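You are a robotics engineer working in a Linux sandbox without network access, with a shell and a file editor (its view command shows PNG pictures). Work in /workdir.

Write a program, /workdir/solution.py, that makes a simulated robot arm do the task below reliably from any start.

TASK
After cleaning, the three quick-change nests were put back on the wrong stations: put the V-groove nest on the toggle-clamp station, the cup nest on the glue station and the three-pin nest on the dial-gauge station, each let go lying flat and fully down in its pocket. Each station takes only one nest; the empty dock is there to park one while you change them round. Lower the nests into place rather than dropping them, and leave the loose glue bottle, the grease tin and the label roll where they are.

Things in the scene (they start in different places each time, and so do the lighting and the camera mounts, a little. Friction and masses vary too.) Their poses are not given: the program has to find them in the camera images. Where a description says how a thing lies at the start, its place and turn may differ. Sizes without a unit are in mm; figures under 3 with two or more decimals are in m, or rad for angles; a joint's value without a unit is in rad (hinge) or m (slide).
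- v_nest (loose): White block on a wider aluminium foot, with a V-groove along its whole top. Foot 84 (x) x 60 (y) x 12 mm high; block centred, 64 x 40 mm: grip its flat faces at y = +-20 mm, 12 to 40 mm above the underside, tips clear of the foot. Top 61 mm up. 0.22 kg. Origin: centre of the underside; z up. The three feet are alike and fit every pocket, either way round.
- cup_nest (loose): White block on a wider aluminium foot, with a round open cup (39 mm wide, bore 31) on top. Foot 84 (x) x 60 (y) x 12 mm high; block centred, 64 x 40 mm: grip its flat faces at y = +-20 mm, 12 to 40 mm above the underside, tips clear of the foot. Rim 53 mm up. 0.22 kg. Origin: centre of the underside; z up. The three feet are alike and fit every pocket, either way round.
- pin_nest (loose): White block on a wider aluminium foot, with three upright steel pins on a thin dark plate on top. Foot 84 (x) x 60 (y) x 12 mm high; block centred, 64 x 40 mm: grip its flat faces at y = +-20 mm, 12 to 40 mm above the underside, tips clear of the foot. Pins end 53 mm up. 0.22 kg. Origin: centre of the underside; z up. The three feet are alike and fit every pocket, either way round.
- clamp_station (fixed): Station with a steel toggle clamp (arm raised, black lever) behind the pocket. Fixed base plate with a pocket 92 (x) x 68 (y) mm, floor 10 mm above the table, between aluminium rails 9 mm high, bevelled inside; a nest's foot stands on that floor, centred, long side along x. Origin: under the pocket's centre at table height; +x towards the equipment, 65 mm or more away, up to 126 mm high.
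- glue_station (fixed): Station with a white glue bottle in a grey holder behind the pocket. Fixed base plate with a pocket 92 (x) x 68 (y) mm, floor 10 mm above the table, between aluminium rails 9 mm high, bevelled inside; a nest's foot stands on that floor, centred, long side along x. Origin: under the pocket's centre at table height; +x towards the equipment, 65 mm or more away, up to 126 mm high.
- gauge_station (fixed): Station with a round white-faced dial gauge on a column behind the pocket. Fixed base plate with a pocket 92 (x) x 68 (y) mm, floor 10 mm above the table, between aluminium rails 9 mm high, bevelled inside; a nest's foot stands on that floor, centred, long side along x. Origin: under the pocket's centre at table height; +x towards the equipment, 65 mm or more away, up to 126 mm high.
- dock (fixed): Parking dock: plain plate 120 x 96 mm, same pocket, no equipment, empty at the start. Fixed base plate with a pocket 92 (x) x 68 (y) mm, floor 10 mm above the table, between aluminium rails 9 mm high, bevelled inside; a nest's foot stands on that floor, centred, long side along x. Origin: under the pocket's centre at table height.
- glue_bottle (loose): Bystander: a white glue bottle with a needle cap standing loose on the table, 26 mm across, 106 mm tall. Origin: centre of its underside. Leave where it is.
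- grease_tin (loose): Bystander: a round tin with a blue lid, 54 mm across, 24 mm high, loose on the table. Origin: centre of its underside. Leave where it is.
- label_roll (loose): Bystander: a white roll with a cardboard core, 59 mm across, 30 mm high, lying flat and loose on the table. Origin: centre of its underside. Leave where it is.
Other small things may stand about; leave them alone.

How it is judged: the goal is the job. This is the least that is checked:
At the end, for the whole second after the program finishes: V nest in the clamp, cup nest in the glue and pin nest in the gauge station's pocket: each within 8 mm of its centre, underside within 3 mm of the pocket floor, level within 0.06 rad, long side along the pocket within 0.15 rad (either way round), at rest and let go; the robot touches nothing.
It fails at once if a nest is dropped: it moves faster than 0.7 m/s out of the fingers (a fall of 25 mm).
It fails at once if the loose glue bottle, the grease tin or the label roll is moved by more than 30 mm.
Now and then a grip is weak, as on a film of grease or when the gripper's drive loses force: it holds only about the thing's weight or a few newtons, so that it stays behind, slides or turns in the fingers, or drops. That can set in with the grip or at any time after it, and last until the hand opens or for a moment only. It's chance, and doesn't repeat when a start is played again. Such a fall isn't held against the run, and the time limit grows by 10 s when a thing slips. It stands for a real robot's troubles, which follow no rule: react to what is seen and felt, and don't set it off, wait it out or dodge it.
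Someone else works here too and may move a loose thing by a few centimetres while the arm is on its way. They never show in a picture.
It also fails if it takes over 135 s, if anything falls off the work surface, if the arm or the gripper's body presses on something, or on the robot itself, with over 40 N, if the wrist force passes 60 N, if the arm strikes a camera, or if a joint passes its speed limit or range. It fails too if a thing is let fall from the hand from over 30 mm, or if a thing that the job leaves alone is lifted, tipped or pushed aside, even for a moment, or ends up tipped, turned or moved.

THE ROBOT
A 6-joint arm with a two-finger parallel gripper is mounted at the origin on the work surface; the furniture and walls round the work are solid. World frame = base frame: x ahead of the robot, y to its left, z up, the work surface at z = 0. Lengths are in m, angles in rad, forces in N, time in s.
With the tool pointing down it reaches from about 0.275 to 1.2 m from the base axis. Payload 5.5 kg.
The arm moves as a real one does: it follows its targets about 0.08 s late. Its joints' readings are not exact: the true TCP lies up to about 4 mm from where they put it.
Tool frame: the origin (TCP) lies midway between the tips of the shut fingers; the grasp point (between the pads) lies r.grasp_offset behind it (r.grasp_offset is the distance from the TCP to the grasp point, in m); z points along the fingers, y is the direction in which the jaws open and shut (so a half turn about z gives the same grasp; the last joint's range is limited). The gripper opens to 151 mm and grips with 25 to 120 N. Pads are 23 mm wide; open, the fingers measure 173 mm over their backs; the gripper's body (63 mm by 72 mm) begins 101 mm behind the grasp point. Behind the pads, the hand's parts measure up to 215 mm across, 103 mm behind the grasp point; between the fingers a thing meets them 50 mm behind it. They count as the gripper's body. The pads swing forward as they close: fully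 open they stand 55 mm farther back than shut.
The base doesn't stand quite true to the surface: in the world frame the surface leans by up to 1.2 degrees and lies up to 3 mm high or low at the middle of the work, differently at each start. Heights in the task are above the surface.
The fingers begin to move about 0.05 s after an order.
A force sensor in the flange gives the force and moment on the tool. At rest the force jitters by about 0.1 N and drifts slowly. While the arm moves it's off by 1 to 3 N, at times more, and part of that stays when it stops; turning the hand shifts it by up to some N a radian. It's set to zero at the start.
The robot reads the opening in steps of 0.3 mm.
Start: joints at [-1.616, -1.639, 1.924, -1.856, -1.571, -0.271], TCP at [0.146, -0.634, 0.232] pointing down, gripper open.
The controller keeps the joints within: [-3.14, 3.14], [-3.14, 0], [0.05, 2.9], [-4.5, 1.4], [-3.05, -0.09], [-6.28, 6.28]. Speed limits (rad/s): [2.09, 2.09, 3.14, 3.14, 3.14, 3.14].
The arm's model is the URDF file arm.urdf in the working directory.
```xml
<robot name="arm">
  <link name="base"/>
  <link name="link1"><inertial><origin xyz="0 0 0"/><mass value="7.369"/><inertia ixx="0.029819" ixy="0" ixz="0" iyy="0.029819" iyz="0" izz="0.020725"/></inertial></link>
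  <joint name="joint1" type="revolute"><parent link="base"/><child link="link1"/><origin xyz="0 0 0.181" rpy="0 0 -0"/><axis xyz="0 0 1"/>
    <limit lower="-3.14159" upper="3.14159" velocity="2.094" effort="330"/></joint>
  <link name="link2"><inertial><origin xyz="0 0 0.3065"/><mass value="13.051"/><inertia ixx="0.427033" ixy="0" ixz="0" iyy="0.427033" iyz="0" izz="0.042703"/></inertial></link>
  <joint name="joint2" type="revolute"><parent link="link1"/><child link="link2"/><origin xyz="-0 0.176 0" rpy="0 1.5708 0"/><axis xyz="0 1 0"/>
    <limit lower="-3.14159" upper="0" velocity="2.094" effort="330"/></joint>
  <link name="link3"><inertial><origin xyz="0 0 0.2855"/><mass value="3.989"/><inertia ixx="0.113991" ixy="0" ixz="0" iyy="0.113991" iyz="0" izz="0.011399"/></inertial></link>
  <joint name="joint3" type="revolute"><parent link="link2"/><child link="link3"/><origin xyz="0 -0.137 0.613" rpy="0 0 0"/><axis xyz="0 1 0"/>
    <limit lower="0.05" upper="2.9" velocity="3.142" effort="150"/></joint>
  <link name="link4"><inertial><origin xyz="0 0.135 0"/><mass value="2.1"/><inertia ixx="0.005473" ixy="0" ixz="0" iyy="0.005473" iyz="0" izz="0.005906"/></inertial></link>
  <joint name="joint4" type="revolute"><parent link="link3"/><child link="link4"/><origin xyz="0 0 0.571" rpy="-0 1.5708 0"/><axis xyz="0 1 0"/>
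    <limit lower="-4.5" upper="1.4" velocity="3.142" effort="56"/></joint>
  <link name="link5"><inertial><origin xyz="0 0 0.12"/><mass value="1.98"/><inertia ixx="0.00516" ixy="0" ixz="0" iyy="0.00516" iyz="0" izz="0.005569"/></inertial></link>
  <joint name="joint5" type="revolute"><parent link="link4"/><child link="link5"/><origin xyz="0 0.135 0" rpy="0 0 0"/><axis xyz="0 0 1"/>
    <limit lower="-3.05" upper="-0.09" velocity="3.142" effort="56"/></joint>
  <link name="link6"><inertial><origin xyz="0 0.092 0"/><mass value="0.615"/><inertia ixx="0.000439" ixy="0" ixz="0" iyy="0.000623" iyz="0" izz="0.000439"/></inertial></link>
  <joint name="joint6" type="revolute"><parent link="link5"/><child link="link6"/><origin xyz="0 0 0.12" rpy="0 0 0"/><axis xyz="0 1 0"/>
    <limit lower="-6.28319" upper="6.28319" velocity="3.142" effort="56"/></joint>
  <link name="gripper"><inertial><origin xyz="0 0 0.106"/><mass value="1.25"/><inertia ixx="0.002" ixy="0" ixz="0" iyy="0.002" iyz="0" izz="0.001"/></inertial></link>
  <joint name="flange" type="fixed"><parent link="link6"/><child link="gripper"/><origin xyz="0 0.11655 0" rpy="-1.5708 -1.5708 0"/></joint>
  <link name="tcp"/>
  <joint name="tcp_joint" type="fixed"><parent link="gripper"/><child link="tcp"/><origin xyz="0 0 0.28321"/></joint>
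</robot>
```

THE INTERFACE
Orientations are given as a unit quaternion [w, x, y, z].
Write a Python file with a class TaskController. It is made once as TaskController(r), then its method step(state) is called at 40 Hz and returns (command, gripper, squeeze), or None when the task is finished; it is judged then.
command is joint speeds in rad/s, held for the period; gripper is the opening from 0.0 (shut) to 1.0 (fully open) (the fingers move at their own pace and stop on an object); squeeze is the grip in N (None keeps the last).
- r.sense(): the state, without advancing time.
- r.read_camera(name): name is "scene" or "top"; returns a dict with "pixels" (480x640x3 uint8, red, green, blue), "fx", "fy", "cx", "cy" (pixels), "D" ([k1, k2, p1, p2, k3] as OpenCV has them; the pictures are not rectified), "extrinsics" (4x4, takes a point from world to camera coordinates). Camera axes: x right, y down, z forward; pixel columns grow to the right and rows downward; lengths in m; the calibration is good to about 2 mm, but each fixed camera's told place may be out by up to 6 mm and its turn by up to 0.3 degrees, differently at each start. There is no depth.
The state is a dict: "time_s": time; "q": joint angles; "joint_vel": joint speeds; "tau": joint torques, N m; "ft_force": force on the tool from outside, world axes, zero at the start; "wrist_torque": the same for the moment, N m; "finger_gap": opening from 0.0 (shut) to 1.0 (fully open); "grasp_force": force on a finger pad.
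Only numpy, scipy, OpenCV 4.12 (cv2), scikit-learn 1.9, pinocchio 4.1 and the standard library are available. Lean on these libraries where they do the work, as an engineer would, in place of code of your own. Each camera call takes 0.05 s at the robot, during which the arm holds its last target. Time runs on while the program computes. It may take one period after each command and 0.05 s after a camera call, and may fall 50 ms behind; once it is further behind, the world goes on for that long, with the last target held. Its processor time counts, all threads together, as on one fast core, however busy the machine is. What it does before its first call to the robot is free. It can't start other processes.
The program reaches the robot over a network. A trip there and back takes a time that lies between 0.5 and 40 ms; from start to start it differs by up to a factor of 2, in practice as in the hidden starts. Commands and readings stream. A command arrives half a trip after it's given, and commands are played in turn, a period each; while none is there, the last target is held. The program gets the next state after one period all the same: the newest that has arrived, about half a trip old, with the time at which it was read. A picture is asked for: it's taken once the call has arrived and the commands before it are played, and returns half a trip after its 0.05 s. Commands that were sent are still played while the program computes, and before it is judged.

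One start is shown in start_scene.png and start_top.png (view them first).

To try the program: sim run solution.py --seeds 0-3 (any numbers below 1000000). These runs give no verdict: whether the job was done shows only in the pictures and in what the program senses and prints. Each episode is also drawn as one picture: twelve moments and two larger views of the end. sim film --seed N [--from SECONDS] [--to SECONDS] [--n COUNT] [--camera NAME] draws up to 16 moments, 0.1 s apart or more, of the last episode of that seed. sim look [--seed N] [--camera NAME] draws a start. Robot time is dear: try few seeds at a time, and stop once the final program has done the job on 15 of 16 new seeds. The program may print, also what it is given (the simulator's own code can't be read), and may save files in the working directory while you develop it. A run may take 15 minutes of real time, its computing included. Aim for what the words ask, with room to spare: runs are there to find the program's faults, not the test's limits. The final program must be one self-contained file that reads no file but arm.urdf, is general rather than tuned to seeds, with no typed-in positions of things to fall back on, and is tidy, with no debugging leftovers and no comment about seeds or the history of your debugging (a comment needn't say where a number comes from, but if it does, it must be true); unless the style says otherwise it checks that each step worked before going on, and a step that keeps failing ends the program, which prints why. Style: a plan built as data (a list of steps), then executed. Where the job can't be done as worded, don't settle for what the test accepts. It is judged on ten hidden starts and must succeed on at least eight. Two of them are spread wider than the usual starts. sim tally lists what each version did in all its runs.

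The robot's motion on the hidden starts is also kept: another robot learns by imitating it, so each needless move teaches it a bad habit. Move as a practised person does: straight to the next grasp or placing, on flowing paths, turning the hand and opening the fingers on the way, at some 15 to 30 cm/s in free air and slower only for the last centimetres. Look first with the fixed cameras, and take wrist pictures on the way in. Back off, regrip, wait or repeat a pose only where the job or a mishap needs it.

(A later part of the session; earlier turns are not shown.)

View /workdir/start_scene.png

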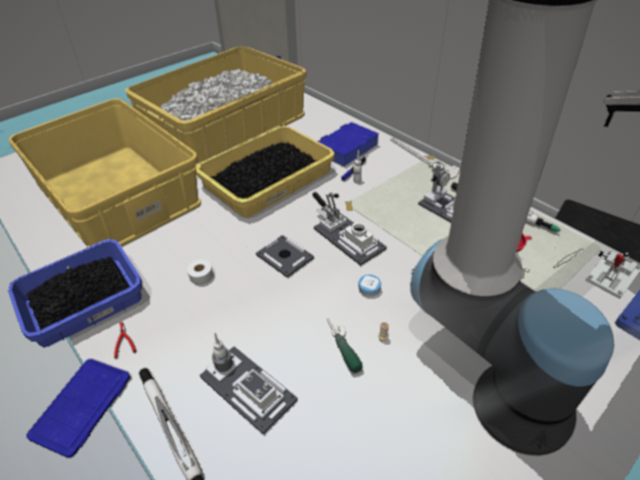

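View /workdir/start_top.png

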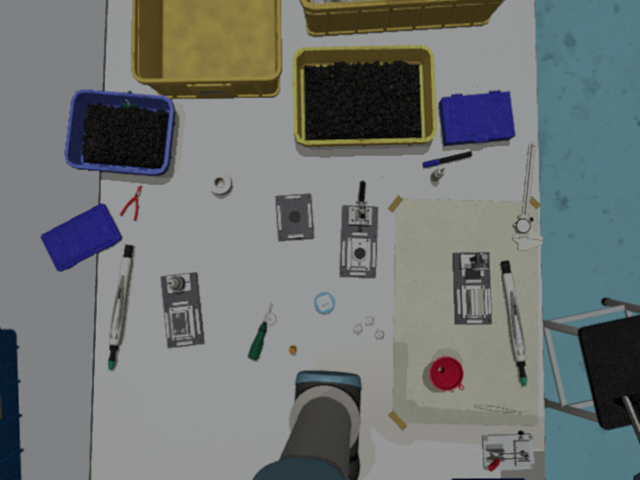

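```bash
cd /workdir; cat > solution.py <<'E'
"""Change three quick-change nests round so that each sits on its own station.

Two fixed cameras find the stations and nests by matching drawings of their
shapes to the pictures; the arm's blue caps tie the cameras to the arm.  The job
is planned as a list of steps, and each step is checked by feel or by sight.
"""
from collections import Counter, deque
from dataclasses import dataclass
from itertools import permutations, product

import cv2
import numpy as np
import pinocchio as pin
from scipy import fft
from scipy.ndimage import map_coordinates, uniform_filter1d
from scipy.optimize import linear_sum_assignment

cv2.setNumThreads(1)

DT = 0.025
MM = 0.001
CAMERAS = ("top", "scene")
GOAL = {"v_nest": "clamp_station", "cup_nest": "glue_station", "pin_nest": "gauge_station"}
FIXTURES = (*GOAL.values(), "dock")


class Mishap(Exception):
    """A step did not work; the job is planned anew."""


class GiveUp(Exception):
    """The job cannot be finished."""


def pose(position=(0, 0, 0), turn=(0, 0, 0)):
    """4x4 pose from a position and a rotation vector."""
    matrix = np.eye(4)
    matrix[:3, :3] = pin.exp3(np.asarray(turn, float))
    matrix[:3, 3] = position
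    return matrix


def difference(start, end):
    """Shift and rotation vector, in world axes, from one pose to another."""
    return np.r_[end[:3, 3] - start[:3, 3], pin.log3(end[:3, :3] @ start[:3, :3].T)]


def displaced(start, change):
    """The reverse of difference()."""
    end = pose(turn=change[3:]) @ start
    end[:3, 3] = start[:3, 3] + change[:3]
    return end


def apply(matrix, points):
    return np.asarray(points) @ matrix[:3, :3].T + matrix[:3, 3]


def heading(matrix):
    return np.arctan2(matrix[1, 0], matrix[0, 0])


def tilt(matrix):
    return np.arccos(np.clip(matrix[2, 2], -1, 1))


def unit(vector):
    return vector / np.maximum(np.linalg.norm(vector, axis=-1, keepdims=True), 1e-12)


def finish(job):
    """Run a generator to its end and return its result."""
    try:
        while True:
            next(job)
    except StopIteration as end:
        return end.value


SEAT = pose((0, 0, 0.010))          # a nest in its pocket, in the fixture's frame
HALF_TURN = pose(turn=(0, 0, np.pi))


# ------------------------------------------------- shapes, in mm, as they look in the pictures

LIGHT, STEEL, GREY, DARK, BLACK = 1.0, 0.78, 0.45, 0.30, 0.07
SPOT_SIDES = 12


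def ring(radius, count):
    angles = np.arange(count) * 2 * np.pi / count
    return radius * np.c_[np.cos(angles), np.sin(angles), np.zeros(count)]


def rectangle(xs, ys, z):
    return np.array([[xs[i], ys[j], z] for i, j in ((0, 0), (1, 0), (1, 1), (0, 1))], float)


def box(xs, ys, zs, tone, top_xs=None, top_ys=None):
    return rectangle(xs, ys, zs[0]), rectangle(top_xs or xs, top_ys or ys, zs[1]), tone


def rod(start, end, radius, tone, end_radius=None, sides=6):
    axis = unit(np.subtract(end, start, dtype=float))
    turn = pin.Quaternion.FromTwoVectors(np.array([0.0, 0.0, 1.0]), axis).matrix()
    return ring(radius, sides) @ turn.T + start, ring(end_radius or radius, sides) @ turn.T + end, tone


def tube(inner, outer, zs, tone, sides=8):
    inside, outside = ring(inner, sides), ring(outer, sides)
    pieces = [np.array([inside[i - 1], outside[i - 1], outside[i], inside[i]]) for i in range(sides)]
    return [(piece + (0, 0, zs[0]), piece + (0, 0, zs[1]), tone) for piece in pieces]


def spot(x, y, z, radius, tone=BLACK):
    return None, ring(radius, SPOT_SIDES) + (x, y, z), tone


class Shape:
    """The faces of a stack of convex parts, each given as (bottom, top, tone)."""

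    def __init__(self, parts):
        faces = []
        for bottom, top, tone in parts:
            outlines = [top]
            if bottom is not None:
                outlines += [np.array([bottom[i - 1], bottom[i], top[i], top[i - 1]]) for i in range(len(top))]
                outlines.append(bottom[::-1])
            whole = np.vstack(outlines)
            faces += [(outline, whole.mean(0), whole[:, 2].min(), bottom is not None, tone) for outline in outlines]
        outlines, centres, levels, solid, tones = zip(*faces)
        self.points = np.vstack(outlines) * MM
        self.ends = np.cumsum([len(outline) for outline in outlines])
        self.starts = np.r_[0, self.ends[:-1]]
        self.normals = unit(np.array([np.cross(o[1] - o[0], o[2] - o[1]) for o in outlines]))
        self.centres, self.levels = np.array(centres) * MM, np.array(levels) * MM
        self.solid, self.tones = np.array(solid), np.array(tones)


def plate(far_end):
    rail = 1.1 * LIGHT
    return [box((-59.3, far_end), (-47, 47), (0, 10), DARK), spot(0, 0, 10, 16),
            box((47.5, 54.7), (-20, 20), (10, 18), rail, top_xs=(49, 54.7)),
            box((-54.7, -47.5), (-20, 20), (10, 18), rail, top_xs=(-54.7, -49)),
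            box((-32, 32), (35.2, 42.8), (10, 18), rail, top_ys=(36.6, 42.8)),
            box((-32, 32), (-42.8, -35.2), (10, 18), rail, top_ys=(-42.8, -36.6))]


STATION = plate(126.7)
NEST = [box((-41.4, 41.4), (-29.4, 29.4), (0, 12), LIGHT), box((-31.6, 31.6), (-19.6, 19.6), (12, 40), LIGHT),
        *(spot(x, y, 12, 2.1) for x in (-37.5, 37.5) for y in (-22, 22))]
SHAPES = {name: Shape(parts) for name, parts in {
    "v_nest": NEST + [box((-31.6, 31.6), (4, 19.6), (40, 61), LIGHT, top_ys=(14, 19.6)),
                      box((-31.6, 31.6), (-19.6, -4), (40, 61), LIGHT, top_ys=(-19.6, -14))],
    "cup_nest": NEST + tube(16, 20, (40, 53), LIGHT) + [
        spot(0, 0, 40, 15.5), spot(25.6, 0, 40, 2.1), spot(-25.6, 0, 40, 2.1)],
    "pin_nest": NEST + [box((-27, 27), (-15.8, 15.8), (40, 40.5), DARK)] + [
        rod((x, y, 46), (x, y, 53), 6.7, 0.9, 3.2) for x, y in ((19.6, 0), (-18, 10), (-18, -10))],
    "dock": plate(59.3),
    "any_station": STATION,
    "clamp_station": STATION + [
        box((77.5, 122), (-30, 30), (10, 24.5), LIGHT), box((91, 124.5), (-12.5, 12.5), (24.5, 60), STEEL),
        rod((134, 0, 53), (180, 0, 70), 7.3, BLACK), rod((97, 0, 55), (100, 0, 114), 8, STEEL),
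        *(spot(x, y, 24.5, 3) for x in (87, 114) for y in (-20, 20))],
    "glue_station": STATION + [
        box((82, 125), (-30, 30), (10, 14), LIGHT), rod((104, 0, 18), (104, 0, 46), 19, GREY, sides=10),
        rod((104, 0, 46), (104, 0, 72), 13, LIGHT, sides=10), rod((104, 0, 72), (104, 0, 84), 8, LIGHT, 5)],
    "gauge_station": STATION + [
        box((90.5, 121), (-33, 33), (10, 27), LIGHT), rod((110.5, 0, 27), (110.5, 0, 120), 6.6, 0.9),
        box((65.5, 86), (20, 28), (10, 16.5), LIGHT), box((65.5, 86), (-28, -20), (10, 16.5), LIGHT),
        box((97.5, 109), (-10, 24), (84, 97), GREY), rod((82, 0, 85), (95.5, 0, 85), 23, STEEL, sides=10)],
}.items()}


# ------------------------------------------------- the arm

# Capsules that cover the arm: (joint whose frame they are in, from, to, radius).
ARM_CAPSULES = [(1, (0, 0, -0.18), (0, 0, 0.03), 0.09), (2, (0, -0.17, 0), (0, 0.03, 0), 0.082),
                (2, (0, 0, 0), (0, 0, 0.613), 0.06), (2, (0, 0.03, 0.613), (0, -0.15, 0.613), 0.068),
                (3, (0, 0, 0), (0, 0, 0.571), 0.046), (4, (0, -0.02, 0), (0, 0.135, 0), 0.05),
                (5, (0, 0, -0.025), (0, 0, 0.12), 0.05), (6, (0, -0.025, 0), (0, 0.25, 0), 0.048)]
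FULL_GAP = 0.151
FINGER_LINK = 0.0793    # radius of the pads' swing that puts them 55 mm back at the full gap


def cap_rings(*rings):
    """Points on rings about z, each (radius, height, rise towards +y) in mm."""
    circle = ring(1, 72)
    return np.vstack([radius * circle + np.outer(height + rise * circle[:, 1], (0, 0, 1))
                      for radius, height, rise in rings]) * MM


# The blue caps on the shoulder and the wrist: joint, pose in its frame, outline.
CAPS = [(1, pose(), cap_rings((75, 50, 15), (72, 72, 3), (62, 82, 0))),
        (5, pose((0, 0, 0.12), (np.pi / 2, 0, 0)), cap_rings((45, 32, -8), (43, 48, -2), (37, 54, 0)))]


def pad_setback(gap):
    return FINGER_LINK - np.sqrt(FINGER_LINK ** 2 - (gap / 2) ** 2)


class Arm:
    def __init__(self):
        self.model = pin.buildModelFromUrdf("arm.urdf")
        self.data = self.model.createData()
        self.tcp = self.model.getFrameId("tcp")

    def hand(self, q):
        pin.framesForwardKinematics(self.model, self.data, q)
        return self.data.oMf[self.tcp].homogeneous

    def link(self, q, joint):
        pin.forwardKinematics(self.model, self.data, q)
        return self.data.oMi[joint].homogeneous

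    def solve(self, target, q):
        """Joint angles near q that put the hand at the target."""
        for _ in range(30):
            error = difference(self.hand(q), target)
            if np.abs(error).max() < 1e-6:
                break
            jacobian = pin.computeFrameJacobian(self.model, self.data, q, self.tcp, pin.LOCAL_WORLD_ALIGNED)
            change = np.linalg.solve(jacobian, error)
            q = q + change * min(1.0, 0.3 / np.abs(change).max())
        return q

    def balls(self, q, gap):
        """Rows (x, y, z, radius) of balls that cover the arm and the fingers."""
        capsules = [(apply(self.link(q, joint), [a, b]), radius) for joint, a, b, radius in ARM_CAPSULES]
        hand, back = self.hand(q), pad_setback(gap)
        for side in (-1, 1):
            tip, knuckle = (0, side * (gap / 2 + 0.006), -back - 0.01), (0, side * (gap / 2 + 0.02), -back - 0.06)
            capsules += [(apply(hand, [tip, knuckle]), 0.016),
                         (apply(hand, [knuckle, (0, side * 0.025, -0.13)]), 0.026)]
        rows = []
        for (a, b), radius in capsules:
            count = int(2 * np.linalg.norm(b - a) / radius) + 2
            rows.append(np.c_[a + np.outer(np.arange(count) / (count - 1), b - a), np.full(count, radius)])
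        return np.vstack(rows)


# ------------------------------------------------- matching drawings to pictures

class Camera:
    def __init__(self, name, reading):
        self.name = name
        self.focal = np.array([reading["fx"], reading["fy"]])
        self.centre = np.array([reading["cx"], reading["cy"]])
        self.distortion = np.asarray(reading["D"], float)
        self.size = reading["pixels"].shape[:2]
        self.told = self.pose = np.linalg.inv(reading["extrinsics"])

    @property
    def position(self):
        return self.pose[:3, 3]

    def project(self, points, place=None):
        place = self.pose if place is None else place
        local = (points - place[:3, 3]) @ place[:3, :3]
        flat = local[..., :2] / local[..., 2:]
        k1, k2, p1, p2, k3 = self.distortion
        r2 = np.minimum((flat ** 2).sum(-1, keepdims=True), 2.0)
        flat = flat * (1 + r2 * (k1 + r2 * (k2 + r2 * k3)) + 2 * (flat @ (p2, p1))[..., None]) + r2 * (p2, p1)
        return flat * self.focal + self.centre

    def unhidden(self, balls):
        """Mask of the pixels that the balls leave free."""
        mask = np.ones(self.size, np.uint8)
        local = (balls[:, :3] - self.position) @ self.pose[:3, :3]
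        ahead = local[:, 2] > 0.1
        local, balls = local[ahead], balls[ahead]
        radii = self.focal[0] * balls[:, 3] * np.linalg.norm(local, axis=1) / local[:, 2] ** 2 + 1
        for (u, v), radius in zip(self.project(balls[:, :3]), radii):
            cv2.circle(mask, (round(u), round(v)), round(radius), 0, -1)
        return mask > 0

    def clearance(self, point, balls):
        """How far the line of sight to a point passes from the balls, scaled to the point's distance."""
        sight, offsets = point - self.position, balls[:, :3] - self.position
        share = np.clip(offsets @ sight / (sight @ sight), 0.05, 1)
        return ((np.linalg.norm(offsets - np.outer(share, sight), axis=1) - balls[:, 3]) / share).min()


class Picture:
    def __init__(self, camera, pixels, q, balls):
        self.camera, self.pixels, self.q = camera, pixels, q
        self.grey = cv2.cvtColor(pixels, cv2.COLOR_RGB2GRAY).astype(np.float32)
        self.free = camera.unhidden(balls)


def detail(grey):
    """Local contrast, which is much the same in light and in shadow."""
    log = np.log(np.maximum(grey, 0) + 12)
    return log - cv2.GaussianBlur(log, (0, 0), 3.5)


SUPERSAMPLE = 3
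LENS_BLUR = 0.75        # pixels
USUAL_LIGHT = np.array([0.6, 0.4, 0.0, 0.0, 0.0, 1.0], np.float32)
OUTLIER = 0.12          # local contrast beyond which a misfit counts less


def draw(camera, window, bodies):
    """Layers of the (shape name, pose) bodies in a window (u, v, width, height) of a picture.

    The layers are tone, tone times the normal's z, x and y, cover and background;
    any lighting of the bodies is close to a weighted sum of them.
    """
    u, v, width, height = window
    faces = []
    for name, place in bodies:
        shape = SHAPES[name]
        eye = (camera.position - place[:3, 3]) @ place[:3, :3]
        shown = np.flatnonzero(((eye - shape.points[shape.starts]) * shape.normals).sum(1) > 0)
        corners = ((camera.project(apply(place, shape.points)) - (u, v) + 0.5) * SUPERSAMPLE - 0.5) * 16
        corners = np.round(corners).astype(np.int32)
        lift = 0.0 if name in FIXTURES or name == "any_station" else 0.010 if eye[2] > 0 else 0.080
        levels = np.round(lift + np.sign(eye[2]) * shape.levels[shown], 4)
        nearness = -np.linalg.norm(shape.centres[shown] - eye, axis=1)
        normals, tones = shape.normals[shown] @ place[:3, :3].T, shape.tones[shown, None]
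        faces += zip(zip(levels, shape.solid[shown], nearness),
                     (corners[shape.starts[i]:shape.ends[i]] for i in shown),
                     np.c_[tones, tones * normals[:, [2, 0, 1]], np.ones(len(shown))])
    faces.sort(key=lambda face: face[0])
    index = np.zeros((height * SUPERSAMPLE, width * SUPERSAMPLE), np.uint8)
    table = np.zeros((5, 256), np.float32)
    for number, (_, corners, values) in enumerate(faces[-255:], 1):
        cv2.fillConvexPoly(index, corners, number, cv2.LINE_8, 4)
        table[:, number] = values
    layers = [cv2.resize(cv2.LUT(index, row), (width, height), interpolation=cv2.INTER_AREA) for row in table]
    return cv2.GaussianBlur(cv2.merge(layers + [1 - layers[4]]), (5, 5), LENS_BLUR)


class Patch:
    """The part of a picture round a body, to compare drawings with."""

    def __init__(self, picture, body, scenery=(), margin=3):
        self.camera, self.scenery = picture.camera, list(scenery)
        outline = self.camera.project(apply(body[1], SHAPES[body[0]].points))
        limit = self.camera.size[::-1]
        low = np.clip(outline.min(0) - margin - 6, 0, np.subtract(limit, 8)).astype(int)
        high = np.clip(outline.max(0) + margin + 7, low + 8, limit).astype(int)
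        self.window = (*low, *(high - low))
        cut = np.s_[low[1]:high[1], low[0]:high[0]]
        self.grey = picture.grey[cut]
        self.detail = detail(self.grey)
        hull = cv2.convexHull(np.round(outline - low).astype(np.int32))
        mask = cv2.fillConvexPoly(np.zeros(self.grey.shape, np.uint8), hull, 1)
        mask = cv2.dilate(mask, np.ones((2 * margin + 1,) * 2, np.uint8)) > 0
        self.mask = mask & picture.free[cut]
        self.seen = self.mask.sum() / max(mask.sum(), cv2.contourArea(hull), 1)
        self.light = USUAL_LIGHT

    def misfit(self, bodies, relight=True):
        """Picture minus drawing, with the lighting fitted anew or as it was last."""
        layers = draw(self.camera, self.window, self.scenery + bodies)
        if relight:
            a, b = layers[self.mask].astype(float), self.grey[self.mask]
            usual = USUAL_LIGHT * b.mean() / (a @ USUAL_LIGHT).mean()
            stiffness = 0.002 * len(b)
            self.light = np.float32(np.linalg.solve(a.T @ a + stiffness * np.eye(6), a.T @ b + stiffness * usual))
        return (self.detail - detail(layers @ self.light))[self.mask]


def cost(misfit):
    return np.log1p((misfit / OUTLIER) ** 2).sum()


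def match(patches, bodies):
    """Share of the patches' contrast that the bodies explain."""
    left = sum(cost(patch.misfit(bodies)) for patch in patches)
    return 1 - left / sum(cost(patch.detail[patch.mask]) for patch in patches)


def gain(patches, body):
    """How much better the patches are explained with the body than by the scenery alone."""
    return sum(cost(patch.misfit([])) - cost(patch.misfit([body])) for patch in patches)


PROBES = np.diag([0.001, 0.001, 0.001, 0.03, 0.03, 0.02])
FLAT, FREE = PROBES[[0, 1, 5]], PROBES


def fit(patches, body, probes, rounds, riders=()):
    """Move a body along the probes until it fits the patches best (Gauss-Newton), and return its pose.

    Like the other jobs it yields after each drawing, so that it can run while the arm moves.
    """
    name, place = body

    def misfit(where, relight):
        bodies = [(name, where)] + [(rider, where @ offset) for rider, offset in riders]
        return np.concatenate([patch.misfit(bodies, relight) for patch in patches])

    for _ in range(rounds):
        now = misfit(place, True)
        slopes = []
        for probe in probes:
            yield
            slopes.append(misfit(displaced(place, probe), False) - now)
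        weighted = np.array(slopes) / (1 + (now / OUTLIER) ** 2)
        step = np.linalg.solve(weighted @ np.transpose(slopes) + 0.002 * np.eye(len(probes)), -weighted @ now)
        place = displaced(place, np.clip(1.3 * step, -4, 4) @ probes)
        yield
        if np.abs(step).max() < 0.12:
            break
    return place


class PocketFinder:
    """Finds four bright rails on a dark plate in the top picture, anywhere ahead of the robot."""

    CELL, SIZE, CORNER = 0.004, (216, 324), (0.15, -0.648)
    YAWS = np.radians(np.arange(-90, 90, 7.5))

    def __init__(self):
        fine = np.arange(-82, 83) * self.CELL / 5 / MM
        x, y = np.abs(np.meshgrid(fine, fine, indexing="ij"))
        bright = ((x > 48) & (x < 56) & (y < 21)) | ((y > 36) & (y < 44) & (x < 33)) | (y > 48)
        used = ((x > 44) | (y > 33)) & (x < 60) & (y < 56)
        fine = np.dstack([cv2.GaussianBlur(np.float32(bright), (0, 0), 2), np.float32(used)])
        kernels = []
        for yaw in self.YAWS:
            turned = cv2.warpAffine(fine, cv2.getRotationMatrix2D((82, 82), np.degrees(yaw), 1), (165, 165))
            pattern, weight = cv2.split(cv2.resize(turned, (33, 33), interpolation=cv2.INTER_AREA))
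            weight /= weight.sum()
            pattern -= (pattern * weight).sum()
            kernels.append((weight, weight * pattern / np.sqrt((pattern ** 2 * weight).sum())))
        self.weights, self.patterns = np.conj(fft.rfft2(np.array(kernels), self.SIZE)).swapaxes(0, 1)

    def candidates(self, picture, count):
        xs, ys = (start + self.CELL * np.arange(size) for start, size in zip(self.CORNER, self.SIZE))
        grid = np.stack(np.meshgrid(xs, ys, [0.015], indexing="ij"), -1)[:, :, 0]
        plan = np.log(12 + cv2.remap(picture.grey, np.float32(picture.camera.project(grid)), None,
                                     cv2.INTER_LINEAR, borderMode=cv2.BORDER_REPLICATE))
        plan -= plan.mean()
        spectrum = fft.rfft2(plan)
        spread = fft.irfft2(fft.rfft2(plan ** 2) * self.weights) - fft.irfft2(spectrum * self.weights) ** 2
        scores = (fft.irfft2(spectrum * self.patterns) / np.sqrt(np.maximum(spread, 0) + 0.005))[:, :-32, :-32]
        best, found = scores.max(0), []
        for _ in range(count):
            i, j = np.unravel_index(best.argmax(), best.shape)
            found.append(pose((xs[i + 16], ys[j + 16], 0), (0, 0, self.YAWS[scores[:, i, j].argmax()])))
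            cv2.circle(best, (int(j), int(i)), round(0.08 / self.CELL), -1, -1)
        return found


def cap_edges(picture, outline):
    """Outward normals round a blue cap and how far beyond its expected outline its edge lies, in pixels."""
    normals = ring(1, 48)[:, :2]
    rim = outline[(outline @ normals.T).argmax(0)]
    reach = np.arange(-12, 12.1, 0.5)
    u, v = np.moveaxis(rim[:, None] + reach[:, None] * normals[:, None], -1, 0)
    red, green, blue = (map_coordinates(picture.pixels[..., i], [v, u], float, order=1, cval=np.nan) for i in range(3))
    blueness = 2 * blue - red - green
    inside, outside = blueness[:, :-8], blueness[:, 8:]
    fall = np.nan_to_num(blueness[:, 3:-5] - blueness[:, 5:-3])
    likely = (inside > 25) & (inside < 1.2 * blue[:, :-8]) & (outside < 0.4 * inside)
    peak = np.clip(np.where(likely, fall, 0).argmax(1), 1, fall.shape[1] - 2)
    before, top, after = (fall[np.arange(len(peak)), peak + i] for i in (-1, 0, 1))
    good = likely[np.arange(len(peak)), peak] & (top > 8) & (top >= before) & (top > after)
    between = (after - before)[good] / (2 * (2 * top - before - after)[good])
    return normals[good], reach[peak[good] + 4] + 0.5 * between


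def cap_shift(picture, outline):
    """How far a cap lies from its expected outline, with the covariance; None if it isn't clearly seen."""
    normals, beyond = cap_edges(picture, outline)
    if len(beyond) < 20:
        return None
    shift = np.zeros(2)
    for tolerance in (8, 4, 2, 1, 0.7, 0.7):
        weighted = normals.T / (1 + ((beyond - normals @ shift) / tolerance) ** 4)
        shift = np.linalg.solve(weighted @ normals + 1e-3 * np.eye(2), weighted @ beyond)
    if (np.abs(beyond - normals @ shift) < 0.8).sum() < 18:
        return None
    return shift, 0.3 ** 2 * np.eye(2) + 0.6 ** 2 * np.linalg.inv(weighted @ normals)


# ------------------------------------------------- what is where

class Survey:
    """Kalman filter over the errors of cameras and joints, the table's plane and the fixtures' places."""

    CAMERA = {"top": np.s_[0:6], "scene": np.s_[6:12]}
    JOINTS, TABLE = np.s_[12:18], np.s_[18:21]
    FIXTURE = {name: np.s_[21 + 3 * i:24 + 3 * i] for i, name in enumerate(FIXTURES)}
    SPREAD = np.r_[([0.003] * 3 + [0.0025] * 3) * 2, [0.0015] * 6, 0.002, 0.01, 0.01, [0.03, 0.03, 0.1] * 4]

    def __init__(self, arm, cameras, rough):
        self.arm, self.cameras = arm, cameras
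        self.middle = np.mean([place[:3, 3] for place in rough.values()], 0)
        self.state, self.covariance = np.zeros(len(self.SPREAD)), np.diag(self.SPREAD ** 2)
        for name, place in rough.items():
            self.state[self.FIXTURE[name]] = *(place[:2, 3] - self.middle[:2]), heading(place)
        self.sighted = set()

    @property
    def joint_error(self):
        return self.state[self.JOINTS]

    def table(self, state=None):
        height, *lean = (self.state if state is None else state)[self.TABLE]
        return pose(self.middle + (0, 0, height), (*lean, 0))

    def table_height(self, position):
        table = self.table()
        return table[2, 3] - table[:2, 2] @ (position[:2] - table[:2, 3])

    def fixture(self, name, state=None):
        x, y, yaw = (self.state if state is None else state)[self.FIXTURE[name]]
        return self.table(state) @ pose((x, y, 0), (0, 0, yaw))

    def project(self, camera, points, state):
        error = state[self.CAMERA[camera.name]]
        return camera.project(points, camera.told @ pose(error[:3], error[3:]))

    def update(self, predict, involved, measured, noise):
        """Take in a measurement unless it is far from what was expected."""
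        expected = predict(self.state)
        slopes = np.zeros((len(expected), len(self.state)))
        for i in np.r_[involved]:
            slopes[:, i] = (predict(self.state + 1e-5 * (np.arange(len(self.state)) == i)) - expected) / 1e-5
        surprise = measured - expected
        weight = np.linalg.inv(slopes @ self.covariance @ slopes.T + noise)
        if surprise @ weight @ surprise > 25:
            return False
        blend = self.covariance @ slopes.T @ weight
        self.state = self.state + blend @ surprise
        self.covariance = self.covariance - blend @ slopes @ self.covariance
        for name, camera in self.cameras.items():
            camera.pose = camera.told @ pose(*np.split(self.state[self.CAMERA[name]], 2))
        return True

    def see_fixture(self, camera, name, place):
        middle = 0.0 if name == "dock" else 0.025
        marks = np.array([[middle - 0.03, 0, 0.015], [middle + 0.03, 0, 0.015]])

        def centre_and_slant(ends):
            return np.r_[ends.mean(0), direction @ (ends[1] - ends[0])]

        seen = camera.project(apply(place, marks))
        direction = unit(seen[1] - seen[0])[::-1] * (1, -1)
        if self.update(lambda state: centre_and_slant(self.project(camera, apply(self.fixture(name, state), marks), state)),
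                       (self.CAMERA[camera.name], self.TABLE, self.FIXTURE[name]),
                       centre_and_slant(seen), np.diag([0.25, 0.25, 0.2]) ** 2):
            self.sighted.add((camera.name, name))

    def see_caps(self, picture):
        camera = picture.camera
        for joint, frame, points in CAPS:
            def outline(state, part=points):
                place = self.arm.link(picture.q + state[self.JOINTS], joint) @ frame
                return self.project(camera, apply(place, part), state)

            centre = points.mean(0)
            key = (camera.name, joint, *np.round(outline(self.state, centre) / 30))
            found = None if key in self.sighted else cap_shift(picture, outline(self.state))
            yield
            if found and self.update(lambda state: outline(state, centre), (self.CAMERA[camera.name], self.JOINTS),
                                     outline(self.state, centre) + found[0], found[1]):
                self.sighted.add(key)
            yield


@dataclass
class Nest:
    """Where a nest is, relative to the nearest fixture."""
    fixture: str
    offset: np.ndarray
    status: str = "seen"        # "seen", "placed" (not seen since), "held" or "lost"

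    @property
    def seated(self):
        x, y, z = self.offset[:3, 3] - SEAT[:3, 3]
        return (self.status in ("seen", "placed") and max(abs(x), abs(y)) < 0.0055 and abs(z) < 0.003
                and tilt(self.offset) < 0.06 and abs(np.sin(heading(self.offset))) < 0.12)


class Workbench:
    """The fixtures and the nests, kept up to date from pictures."""

    def __init__(self, arm, finder, pictures):
        top = pictures[0]
        rough, loads = self.identify(top, finder.candidates(top, 6))
        self.survey = Survey(arm, {picture.camera.name: picture.camera for picture in pictures}, rough)
        self.nests = {nest: Nest(fixture, SEAT) for nest, fixture in loads.items()}
        finish(self.digest(pictures))

    @staticmethod
    def identify(top, candidates):
        """Tell which candidate is which fixture, and which nest it holds."""
        docks = [match([Patch(top, ("dock", place))], [("dock", place)]) for place in candidates]
        rough = {"dock": candidates.pop(int(np.argmax(docks)))}
        stations = []
        for place in candidates:
            ways = [(match([Patch(top, ("any_station", way))], [("any_station", way), ("v_nest", way @ SEAT)]), way)
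                    for way in (place, place @ HALF_TURN)]
            stations.append(max(ways, key=lambda way: way[0]))
        stations = [place for _, place in sorted(stations, key=lambda way: -way[0])[:3]]
        by_nest, by_kind = [], []
        for i, place in enumerate(stations):
            body = ("any_station", place)
            stations[i] = place = finish(fit([Patch(top, body)], body, FLAT, 3, [("v_nest", SEAT)]))
            inner, whole = Patch(top, ("dock", place)), Patch(top, ("clamp_station", place))
            by_nest.append([match([inner], [("any_station", place), (nest, place @ SEAT)]) for nest in GOAL])
            by_kind.append([match([whole], [(kind, place), ("v_nest", place @ SEAT)]) for kind in GOAL.values()])
        if min(max(docks), np.max(by_kind, 1).min()) < 0.2:
            raise GiveUp("the dock and the three stations are not all to be seen")
        kinds = [FIXTURES[i] for i in linear_sum_assignment(by_kind, maximize=True)[1]]
        nests = [list(GOAL)[i] for i in linear_sum_assignment(by_nest, maximize=True)[1]]
        return rough | dict(zip(kinds, stations)), dict(zip(nests, kinds))

    def where(self, name):
        nest = self.nests[name]
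        return self.survey.fixture(nest.fixture) @ nest.offset

    def note(self, name, place, status):
        fixture = min(FIXTURES, key=lambda f: np.linalg.norm((self.survey.fixture(f) - place)[:2, 3]))
        self.nests[name] = Nest(fixture, np.linalg.inv(self.survey.fixture(fixture)) @ place, status)

    def scenery(self, name, place):
        """The other known bodies that may show in a patch round a nest."""
        bodies = [(fixture, self.survey.fixture(fixture)) for fixture in FIXTURES]
        near = [body for body in bodies if np.linalg.norm(apply(body[1], (0.03, 0, 0)) - place[:3, 3]) < 0.17]
        others = [(other, self.where(other)) for other, nest in self.nests.items()
                  if other != name and nest.status in ("seen", "placed")]
        return near + [body for body in others if np.linalg.norm((body[1] - place)[:3, 3]) < 0.11]

    def patches(self, pictures, name, place, least_seen=0.75):
        patches = [Patch(picture, (name, place), self.scenery(name, place)) for picture in pictures]
        return [patch for patch in patches if patch.seen > least_seen]

    def digest(self, pictures):
        """Learn from a set of pictures: calibration first, then the nests."""
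        for picture in pictures:
            yield from self.survey.see_caps(picture)
            for fixture in FIXTURES:
                if (picture.camera.name, fixture) not in self.survey.sighted:
                    yield from self.measure_fixture(picture, fixture)
        for name in GOAL:
            if self.nests[name].status in ("seen", "placed"):
                yield from self.check(pictures, name)

    def measure_fixture(self, picture, fixture):
        place = self.survey.fixture(fixture)
        riders = [(name, nest.offset) for name, nest in self.nests.items() if nest.fixture == fixture and nest.seated]
        for rounds in (4, 4):
            patch = Patch(picture, (fixture, place))
            if patch.seen < 0.9:
                return
            place = yield from fit([patch], (fixture, place), FLAT, rounds, riders)
        if match([patch], [(fixture, place)] + [(name, place @ offset) for name, offset in riders]) > 0.35:
            self.survey.see_fixture(picture.camera, fixture, place)

    def check(self, pictures, name):
        """If a nest is in view, measure it where it is thought to be, or mark it as lost."""
        before, place = self.nests[name], self.where(name)
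        patches = self.patches(pictures, name, place)
        if not patches:
            return
        place = yield from fit(patches, (name, place), FLAT, 4)
        score = match(patches, [(name, place)])
        if self.nests[name] is before:
            self.note(name, place, "seen")
            if score < 0.25 or (before.seated and not self.nests[name].seated):
                self.nests[name].status = "lost"
            self.report(name, score, patches)

    def report(self, name, score, patches):
        pass


# ------------------------------------------------- paths

CRUISE, ACCELERATION, TURN_RATE = 0.30, 0.9, 1.2
CORNER = 0.09           # how far from a corner its rounding begins
LEAST_REACH = 0.32      # paths bend round the robot's base at this radius


def rounded(corners):
    """Points 1 mm apart along a line through the corners, rounded at each."""
    corners = [corners[0]] + [b for a, b in zip(corners, corners[1:]) if np.linalg.norm(b - a) > 1e-4]
    lengths = np.linalg.norm(np.diff(corners, axis=0), axis=1)
    room = np.minimum(CORNER, lengths / 2)
    if len(room):
        room[[0, -1]] = np.clip(lengths[[0, -1]] - 0.04, 0, CORNER)
    share = np.linspace(0, 1, 40)[:, None]
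    points = [corners[0]]
    for i in range(1, len(corners) - 1):
        back, ahead = unit(corners[i - 1] - corners[i]) * room[i - 1], unit(corners[i + 1] - corners[i]) * room[i]
        points += list(corners[i] + (1 - share) ** 2 * back + share ** 2 * ahead)
    points = np.array(points + [corners[-1]])
    run = np.r_[0, np.cumsum(np.linalg.norm(np.diff(points, axis=0), axis=1))]
    even = np.linspace(0, run[-1], max(int(run[-1] / MM), 3))
    points = np.transpose([np.interp(even, run, column) for column in points.T])
    radius = np.hypot(points[:, 0], points[:, 1])
    least = min(LEAST_REACH, radius[0], radius[-1])
    push = uniform_filter1d(np.maximum(least - radius, 0), 80, mode="nearest")
    push -= np.linspace(push[0], push[-1], len(push))
    points[:, :2] *= (1 + push / radius)[:, None]
    return points


def trajectory(start, vias, end, speed_near_end):
    """Hand poses, one per period, along a rounded path; the hand turns while it travels sideways."""
    points = rounded([start[:3, 3], *vias, end[:3, 3]])
    steps = np.maximum(np.linalg.norm(np.diff(points, axis=0), axis=1), 1e-9)
    run = np.r_[0, np.cumsum(steps)]
    turn = difference(start, end)[3:]
    free = (run > min(0.04, run[-1] / 4)) & (run < run[-1] - min(0.04, run[-1] / 4))
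    progress = np.cumsum(np.r_[0, np.linalg.norm(np.diff(points[:, :2], axis=0), axis=1) + 0.1 * steps] * free + 1e-12)
    progress = (progress - progress[0]) / (progress[-1] - progress[0])
    progress = progress ** 2 * (3 - 2 * progress)
    bend = np.linalg.norm(np.gradient(np.gradient(points, run, axis=0), run, axis=0), axis=1)
    speed = np.minimum.reduce([np.full(len(run), CRUISE), np.sqrt(1.5 * ACCELERATION / (bend + 1e-6)),
                               TURN_RATE / (np.linalg.norm(turn) * np.gradient(progress, run) + 1e-6),
                               speed_near_end(run[-1] - run)])
    speed[0] = 0
    squared, gained = speed ** 2, 2 * ACCELERATION * run
    squared = np.minimum.accumulate(squared - gained) + gained
    squared = np.minimum.accumulate((squared + gained)[::-1])[::-1] - gained
    speed = np.sqrt(np.maximum(squared, 0))
    times = np.r_[0, np.cumsum(2 * steps / np.maximum(speed[1:] + speed[:-1], 1e-4))]
    ticks = np.arange(-2, times[-1] / DT + 3) * DT
    samples = np.transpose([np.interp(ticks, times, column) for column in (*points.T, progress)])
    return [displaced(start, np.r_[row[:3] - start[:3, 3], row[3] * turn])
            for row in uniform_filter1d(samples, 5, axis=0, mode="nearest")[1:]]


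def stopping(left):
    return np.sqrt(2 * 0.45 * left)


def landing(left):
    return 0.012 + 2.6 * np.maximum(left - OVERTRAVEL - 0.002, 0) + 60 * np.maximum(left - OVERTRAVEL - 0.03, 0) ** 2


# ------------------------------------------------- the plan

@dataclass(frozen=True)
class Step:
    action: str
    nest: str = None
    fixture: str = None

    def __str__(self):
        return " ".join(word for word in (self.action, self.nest, self.fixture) if word)


def make_plan(bench, hand_position):
    """The steps that finish the job with the least travel; a nest goes to the dock only to free a station."""
    lost = [Step("find", name) for name, nest in bench.nests.items() if nest.status == "lost"]
    if lost:
        return lost
    best = (np.inf, [])
    for order in permutations(GOAL):
        places = {name: bench.where(name)[:3, 3] for name in GOAL}
        taken = {name: nest.fixture for name, nest in bench.nests.items()
                 if np.all(np.abs(nest.offset[:2, 3]) < (0.10, 0.08))}
        left = [name for name in order if not (bench.nests[name].seated and taken[name] == GOAL[name])]
        left.sort(key=lambda name: bench.nests[name].seated)
        steps, travel, at = [], 0.0, hand_position
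        while left:
            def vacant(fixture, name):
                return all(other == name or there != fixture for other, there in taken.items())

            ready = [name for name in left if vacant(GOAL[name], name)]
            name = (ready or [name for name in left if name in taken])[0]
            if ready:
                left.remove(name)
            taken[name] = GOAL[name] if ready else "dock"
            target = bench.survey.fixture(taken[name])[:3, 3]
            travel += np.linalg.norm(places[name] - at) + np.linalg.norm(target - places[name]) + 0.5
            places[name] = at = target
            steps += [Step("pick", name), Step("place", name, taken[name])]
        best = min(best, (travel, steps), key=lambda option: option[0])
    return best[1] + [Step("inspect")]


# ------------------------------------------------- carrying it out

BLOCK_WIDTH = 0.040
OPEN_GAP = 0.080
SQUEEZE = 30.0
TIP_HEIGHT = 0.018      # fingertips above the underside of a gripped nest
CLEAR_HEIGHT = 0.145    # above the table: clears the equipment and the loose bottle
OVERTRAVEL = 0.008      # how far below the expected floor a nest may be lowered in search of it
TOUCH = 5.0             # force that counts as contact
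MOST_TRIES = 4
GRASP = pose((0, 0, TIP_HEIGHT - pad_setback(BLOCK_WIDTH)), (np.pi, 0, 0))      # the hand in a nest's frame


class TaskController:
    def __init__(self, r):
        self.robot = r
        self.arm, self.finder = Arm(), PocketFinder()
        self.cameras, self.bench = {}, None
        self.state = self.q = None
        self.gap = FULL_GAP
        self.forces = deque(maxlen=12)
        self.thoughts = deque()
        self.held = None
        self.script = self.run()

    def step(self, state):
        self.state = state
        self.forces.append(np.array(state["ft_force"]))
        if self.q is None:
            self.q = np.array(state["q"])
        speeds = next(self.script, None)
        if speeds is None:
            return None
        self.think(3)
        return speeds, self.gap / FULL_GAP, SQUEEZE

    def run(self):
        """Plan, carry out the steps, and plan anew after a mishap."""
        failures = Counter()
        try:
            self.bench = Workbench(self.arm, self.finder, self.take_pictures())
            while True:
                plan = make_plan(self.bench, self.hand[:3, 3])
                print("plan:", "; ".join(map(str, plan)))
                try:
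                    for step in plan:
                        yield from getattr(self, step.action)(step)
                    if step.action == "inspect":
                        print("done: each nest is seated on its station")
                        return
                except Mishap as mishap:
                    print(f"{self.state['time_s']:.1f} s, {step}: {mishap}")
                    failures[step] += 1
                    if failures[step] >= MOST_TRIES:
                        raise GiveUp(f"'{step}' failed {MOST_TRIES} times; last: {mishap}") from mishap
        except GiveUp as reason:
            print("giving up:", reason)

    # Looking

    def take_pictures(self):
        pictures = []
        for name in CAMERAS:
            reading, state = self.robot.read_camera(name), self.robot.sense()
            if name not in self.cameras:
                self.cameras[name] = Camera(name, reading)
            q = np.array(state["q"])
            balls = self.arm.balls(q, min(state["finger_gap"], 1.0) * FULL_GAP)
            pictures.append(Picture(self.cameras[name], reading["pixels"], q, balls))
        return pictures

    def glance(self):
        """Take pictures now, and work through them a little in each period to come."""
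        self.thoughts.append(self.bench.digest(self.take_pictures()))

    def think(self, rounds=np.inf):
        while self.thoughts and rounds > 0:
            rounds -= 1
            if next(self.thoughts[0], True):
                self.thoughts.popleft()

    # Moving

    @property
    def hand(self):
        """The commanded hand pose, by the joints' readings."""
        return self.arm.hand(self.q)

    def true_hand(self, q):
        return self.arm.hand(q + self.bench.survey.joint_error)

    def by_readings(self, target):
        """The pose by the joints' readings at which the hand truly is at the target."""
        return self.arm.hand(self.arm.solve(target, self.q) - self.bench.survey.joint_error)

    def command(self, target):
        speeds = (self.arm.solve(target, self.q) - self.q) / DT
        speeds /= max(1.0, (np.abs(speeds) / (0.8 * self.arm.model.velocityLimit)).max())
        self.q = self.q + speeds * DT
        self.speeds = speeds
        return speeds

    def hold(self, seconds):
        for _ in range(round(seconds / DT)):
            yield np.zeros(6)

    def brake(self):
        for share in np.linspace(1, 0, 9)[1:]:
            self.q = self.q + share * self.speeds * DT
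            yield share * self.speeds

    def steady_force(self):
        """The force sensor's reading a moment ago, as the zero for contact forces."""
        return np.mean(list(self.forces)[:8], 0)

    def glide(self, aim, clear_height, speed_near_end=stopping, interrupt=lambda left: False):
        """Go up, across and down to aim(), following changes of the aim; False if interrupted."""
        start, end = self.hand, self.by_readings(aim())
        entry = end[:3, 3] - 0.05 * end[:3, 2]
        level = clear_height + max(self.bench.survey.table_height(place[:3, 3]) for place in (start, end))
        if np.linalg.norm((end - start)[:2, 3]) < 0.012:
            vias = []
        else:
            vias = [np.r_[start[:2, 3], max(level, start[2, 3])]]
            if end[2, 3] < level:
                vias += [np.r_[entry[:2], level], entry] if tilt(end @ GRASP) > 0.05 else [np.r_[end[:2, 3], level]]
        change = np.zeros(6)
        for place in trajectory(start, vias, end, speed_near_end):
            if interrupt(np.linalg.norm((end - place)[:3, 3])):
                return False
            if np.linalg.norm((start - place)[:3, 3]) > 0.015:
                change += 0.12 * (difference(end, self.by_readings(aim())) - change)
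            yield self.command(displaced(place, change))
        return True

    def give_way(self, force, press):
        """One period's move: yield to sideways forces, and seek the given downward pressure."""
        sideways = np.linalg.norm(force[:2])
        velocity = np.r_[unit(force[:2]) * min(max(sideways - 2.0 - 0.3 * max(force[2], 0), 0) / 500, 0.015),
                         np.clip((force[2] - press) / 2200, -0.012, 0.012)]
        return self.command(displaced(self.hand, np.r_[velocity * DT, 0, 0, 0]))

    def nearer_way(self, aim):
        """Nothing or a half turn about the hand's axis, whichever brings the aim nearer to the hand."""
        return np.eye(4) if aim[:3, 0] @ self.hand[:3, 0] > 0 else HALF_TURN

    def holding(self):
        return abs(self.state["finger_gap"] * FULL_GAP - BLOCK_WIDTH) < 0.006

    # The steps

    def pick(self, step):
        name = step.nest
        way = self.nearer_way(self.bench.where(name) @ GRASP)

        def in_doubt(left):
            return left > 0.05 and any(nest.status == "lost" for nest in self.bench.nests.values())

        def blocked(left):
            return left < 0.08 and np.linalg.norm(self.forces[-1] - self.steady_force()) > 2 * TOUCH

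        self.gap = OPEN_GAP
        if not (yield from self.glide(lambda: self.bench.where(name) @ GRASP @ way, CLEAR_HEIGHT,
                                      interrupt=lambda left: in_doubt(left) or blocked(left))):
            if in_doubt(1.0):
                yield from self.brake()
                raise Mishap("a nest is not where it should be")
            yield from self.recoil()
            self.bench.nests[name].status = "lost"
            raise Mishap("the fingers met something on the way down")
        self.think()
        self.gap = 0.0
        yield np.zeros(6)
        zero = self.forces[-1]
        nest = self.bench.nests[name]
        self.bench.nests[name] = Nest(nest.fixture, nest.offset, "held")
        self.glance()
        firm = 0
        for _ in range(round(1.0 / DT)):
            force = self.forces[-1] - zero
            yield self.give_way(force, min(force[2], TOUCH))
            firm = firm + 1 if self.state["grasp_force"] > 0.6 * SQUEEZE else 0
            if firm >= 2:
                break
        if not self.holding():
            self.gap = OPEN_GAP
            yield from self.hold(0.4)
            self.bench.nests[name].status = "lost"
            raise Mishap("the fingers did not close on the block")
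        self.held = (np.array(self.state["q"]), way)

    def recoil(self):
        """Take the pressure off at once."""
        back = displaced(self.arm.hand(np.array(self.state["q"])), np.r_[0, 0, 0.006, 0, 0, 0])
        for _ in range(6):
            yield self.command(back)

    def grip(self, name):
        """The hand's pose in the frame of the held nest: the jaws have centred it and lined it up."""
        q, way = self.held
        x, _, z = (np.linalg.inv(self.bench.where(name)) @ self.true_hand(q))[:3, 3]
        return pose((x, 0, z), (np.pi, 0, 0)) @ way

    def place(self, step):
        name, survey = step.nest, self.bench.survey
        origin = self.hand
        way = self.nearer_way(survey.fixture(step.fixture) @ self.grip(name))
        seat = SEAT @ way

        def aim():
            return survey.fixture(step.fixture) @ pose((0, 0, -OVERTRAVEL)) @ seat @ self.grip(name)

        def carried():
            return self.true_hand(np.array(self.state["q"])) @ np.linalg.inv(self.grip(name))

        def height():
            return (np.linalg.inv(survey.fixture(step.fixture) @ SEAT) @ carried())[2, 3]

        def touched(left):
            return left < 0.07 and np.linalg.norm(self.forces[-1] - self.steady_force()) > TOUCH + 60 * left

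        yield from self.glide(aim, CLEAR_HEIGHT + TIP_HEIGHT, landing, lambda left: not self.holding() or touched(left))
        if not self.holding():
            fell_from = carried()
            yield from self.brake()
            self.gap = OPEN_GAP
            if np.linalg.norm((fell_from - self.bench.where(name))[:2, 3]) < 0.004:
                self.bench.nests[name].status = "placed"
                yield from self.hold(0.5)
                raise Mishap("the nest stayed behind")
            self.bench.note(name, fell_from, "lost")
            raise Mishap("the nest slipped out of the fingers")
        zero, heights = self.steady_force(), deque(maxlen=10)
        for _ in range(round(4.0 / DT)):
            force = self.forces[-1] - zero
            heights.append(height())
            stalled = len(heights) == heights.maxlen and heights[0] - heights[-1] < 0.0003
            if heights[-1] < -OVERTRAVEL or (force[2] > TOUCH and (heights[-1] < 0.003 or stalled)):
                break
            yield self.give_way(force, 16.0)
        self.note_landing(step, heights[-1], force, carried())
        self.gap = OPEN_GAP
        yield self.command(self.arm.hand(np.array(self.state["q"])))
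        self.think()
        self.bench.nests[name] = Nest(step.fixture, seat, "placed")
        self.glance()
        while self.state["finger_gap"] * FULL_GAP < BLOCK_WIDTH + 0.012:
            yield np.zeros(6)

    def note_landing(self, step, height, force, carried):
        pass

    def vantage(self, points, cameras_needed, margin):
        """Go the shortest way to a pose from which the arm hides none of the points."""
        start, survey = self.hand, self.bench.survey
        level = pose(turn=(0, 0, heading(start))) @ pose(turn=(np.pi, 0, 0))
        lowest = max(start[2, 3], survey.table_height(start[:3, 3]) + CLEAR_HEIGHT)
        shifts = sorted(product(np.arange(-0.2, 0.21, 0.05), np.arange(-0.5, 0.51, 0.05)), key=np.linalg.norm)
        best = (-np.inf, start)
        for shift in shifts:
            target = displaced(level, np.r_[start[:2, 3] + shift, lowest, 0, 0, 0])
            x, y = target[:2, 3]
            if np.hypot(x, y) < LEAST_REACH or np.hypot(x, y) > 0.8 or x < 0.25 or abs(y) > 0.5:
                if np.linalg.norm(shift) > 0.01:
                    continue
            balls = self.arm.balls(self.arm.solve(target, self.q), OPEN_GAP)
            room = min(sorted(camera.clearance(point, balls) for camera in self.cameras.values())[-cameras_needed]
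                       for point in points)
            best = max(best, (room, target), key=lambda option: option[0])
            if room > margin:
                break
        if np.linalg.norm((best[1] - start)[:3, 3]) > 0.005:
            yield from self.glide(lambda: best[1], CLEAR_HEIGHT - 0.005)
        yield from self.hold(0.1)

    def find(self, step):
        raise GiveUp("lost")
        yield

    def inspect(self, step):
        self.think()
        unseen = [name for name, nest in self.bench.nests.items() if nest.status == "placed"]
        if unseen:
            yield from self.vantage([apply(self.bench.where(name), (0, 0, 0.025)) for name in unseen], 1, 0.05)
        self.glance()
        self.think()
        for name, nest in self.bench.nests.items():
            if not (nest.status == "seen" and nest.seated and nest.fixture == GOAL[name]):
                raise Mishap(f"{name} is not seen to be seated on the {GOAL[name]}")
E
cat > dev/t2.py <<'E'
import os,sys; sys.path.insert(0,'/workdir/dev');sys.path.insert(0,'/workdir'); os.chdir('/workdir')
from u import load,save
import solution as S
from solution import *
import time,pickle
np.set_printoptions(precision=2,suppress=True,linewidth=200)
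arm=Arm();finder=PocketFinder()
def pics(d,cams=None):
    cams=cams or {c:Camera(c,d[c][0]) for c in CAMERAS}
    b=arm.balls(d['state']['q'],min(d['state']['finger_gap'],1)*.151)
    return [Picture(cams[c],d[c][0]['pixels'],d['state']['q'],b) for c in CAMERAS]
def show(p,bodies,S=4,H=70,W=140):
    p.misfit(bodies,True);L=draw(p.camera,p.window,p.scenery+bodies)@p.light
    im=np.hstack([p.grey*(.7+.3*p.mask),L]);o=np.zeros((H,W));o[:im.shape[0],:im.shape[1]]=im[:H,:W]
    return cv2.resize(o*1.2,None,fx=S,fy=S,interpolation=cv2.INTER_CUBIC).clip(0,255).astype(np.uint8)
def rep(self,name,score,patches):
    n=self.nests[name];print('    ',name,n.fixture,n.status,round(score,2),[p.camera.name for p in patches],n.offset[:3,3]*1000,round(np.degrees(heading(n.offset)),1))
if __name__=='__main__':
  Workbench.report=rep
  for s in range(12):
    P=pics(load(s));t=time.process_time();B=Workbench(arm,finder,P);print(s,round(time.process_time()-t,2),len(B.survey.sighted),B.survey.state[:21]*1000)
E
OMP_NUM_THREADS=1 python3 dev/t2.py
```

```text
     v_nest gauge_station seen 0.7 ['top', 'scene'] [-0.78 -0.08 10.  ] -0.6
     cup_nest clamp_station seen 0.81 ['top', 'scene'] [-0.01  0.39 10.  ] -0.4
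     pin_nest glue_station seen 0.83 ['top', 'scene'] [1.33 1.54 9.99] 0.7
0 0.97 8 [ 1.12  1.58  0.05 -1.5   1.01 -0.12 -2.07 -0.65 -0.1   1.15 -1.32 -0.19  0.    0.    0.    0.    0.    0.   -0.19 10.38  3.06]
     v_nest gauge_station seen 0.54 ['top', 'scene'] [-1.65 -0.4   9.99] 0.1
     cup_nest clamp_station seen 0.71 ['top', 'scene'] [-0.56  1.42  9.99] 0.9
     pin_nest glue_station seen 0.73 ['top', 'scene'] [ 0.05 -0.52 10.  ] 0.9
1 0.82 8 [ 1.   -1.28  1.16  1.22  1.04 -1.1   0.09  1.11 -1.44 -0.4   0.69  1.04  0.    0.    0.    0.    0.    0.    0.41  3.34  9.37]
     v_nest gauge_station seen 0.59 ['top', 'scene'] [-0.63 -0.87 10.01] 0.3
     cup_nest clamp_station seen 0.65 ['top', 'scene'] [0.4  1.14 9.99] 1.0
     pin_nest glue_station seen 0.66 ['top', 'scene'] [-0.45  1.57  9.99] -1.0
2 0.57 7 [-0.71  1.27  0.4  -1.23 -0.64  0.1  -0.33 -2.71 -0.42  2.54 -0.12 -0.28  0.    0.    0.    0.    0.    0.   -0.78  8.99  0.36]
     v_nest gauge_station seen 0.74 ['top', 'scene'] [ 0.22 -0.48 10.  ] 1.2
     cup_nest clamp_station seen 0.79 ['top', 'scene'] [-0.94 -0.42 10.01] 0.3
     pin_nest glue_station seen 0.8 ['top'] [-0.07  0.83 10.  ] 0.4
3 0.47 7 [-1.55 -0.32 -0.5   0.3  -1.65  0.42  1.52 -0.62  0.6   0.21  1.16 -0.49  0.    0.    0.    0.    0.    0.   -0.26 -2.13 -6.55]
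     v_nest gauge_station seen 0.78 ['top', 'scene'] [-1.74  0.59  9.99] 0.6
     cup_nest clamp_station seen 0.83 ['top', 'scene'] [ 0.33 -1.02  9.99] -0.1
     pin_nest glue_station seen 0.82 ['top'] [ 0.25  1.31 10.01] 0.1
4 0.5 7 [ 0.35 -0.86 -0.28  1.09  0.31 -2.06  0.3   1.7   0.28 -1.64  1.38  1.84  0.    0.    0.    0.    0.    0.    0.48 -6.55  6.96]
     v_nest gauge_station seen 0.67 ['top', 'scene'] [ 0.08 -1.54 10.01] -0.7
     cup_nest clamp_station seen 0.8 ['top'] [ 0.87 -0.69 10.01] 1.0
     pin_nest glue_station seen 0.75 ['top', 'scene'] [-0.89  0.77  9.99] -0.8
5 0.49 7 [-0.19 -1.03 -0.06  1.14 -0.09 -0.7   0.88  1.07  0.02 -0.56  1.36  0.35  0.    0.    0.    0.    0.    0.    0.3   7.86  3.72]
     v_nest gauge_station seen 0.8 ['top', 'scene'] [ 0.36  0.04 10.  ] -1.1
     cup_nest clamp_station seen 0.84 ['top', 'scene'] [-1.33  0.48  9.99] 0.2
     pin_nest glue_station seen 0.83 ['top'] [-1.2   1.13  9.99] -0.0
6 0.54 7 [-0.6  -1.69 -0.22  1.62 -0.65  0.75  1.8   1.4   0.18 -0.7   0.94 -0.51  0.    0.    0.    0.    0.    0.    0.37  3.51  4.34]
     v_nest gauge_station seen 0.75 ['top', 'scene'] [-0.2   1.72  9.98] -0.4
     cup_nest clamp_station seen 0.79 ['top', 'scene'] [-0.24 -1.04 10.01] 0.0
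     pin_nest glue_station seen 0.81 ['top', 'scene'] [-0.2   1.01  9.99] 0.1
7 0.55 8 [-0.12  1.03 -0.01 -1.18 -0.18  1.82 -0.67 -1.27  0.09  1.53 -1.47 -1.75  0.    0.    0.    0.    0.    0.   -0.38 11.2  -3.97]
     v_nest gauge_station seen 0.77 ['top', 'scene'] [-0.08  0.55 10.  ] -0.2
     cup_nest clamp_station seen 0.83 ['top', 'scene'] [-0.5  -0.45 10.  ] -0.9
     pin_nest glue_station seen 0.8 ['top'] [-0.29 -0.32 10.  ] -0.1
8 0.46 7 [-0.1  -1.6   0.01  1.57 -0.12 -0.49  1.17  1.83 -0.1  -1.44  1.2   0.52  0.    0.    0.    0.    0.    0.    0.52 -1.46  2.82]
     v_nest gauge_station seen 0.71 ['top', 'scene'] [-0.97  1.13  9.99] 0.7
     cup_nest clamp_station seen 0.55 ['top', 'scene'] [-0.06  1.17 10.  ] 1.1
     pin_nest glue_station seen 0.71 ['top', 'scene'] [ 0.68  0.32 10.01] -0.6
9 0.54 7 [-0.43  1.93 -1.46 -1.76 -0.81  0.66 -1.25 -0.9   1.75  1.47 -1.4  -0.34  0.    0.    0.    0.    0.    0.   -0.36  0.89  9.57]
     v_nest gauge_station seen 0.68 ['top', 'scene'] [-1.4   1.5   9.98] 0.9
     cup_nest clamp_station seen 0.82 ['top', 'scene'] [-0.76  1.43  9.99] -0.3
     pin_nest glue_station seen 0.81 ['top', 'scene'] [-0.61  0.14 10.  ] 0.5
10 0.52 7 [ 0.25 -0.42 -0.2   0.45  0.16  0.08  0.02  0.99  0.22 -0.32  0.06 -0.09  0.    0.    0.    0.    0.    0.    0.29  5.35  5.81]
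     v_nest gauge_station seen 0.65 ['top', 'scene'] [ 1.17 -0.33 10.  ] -0.5
     cup_nest clamp_station seen 0.63 ['top', 'scene'] [-0.    0.27 10.  ] 0.3
     pin_nest glue_station seen 0.63 ['top', 'scene'] [-0.65  1.06 10.01] -0.5
11 0.54 8 [-0.39 -0.49  0.39  0.38 -0.34 -0.59  0.7  -0.24 -0.44 -0.08  0.71  0.76  0.    0.    0.    0.    0.    0.   -0.06 -7.15  0.05]
```

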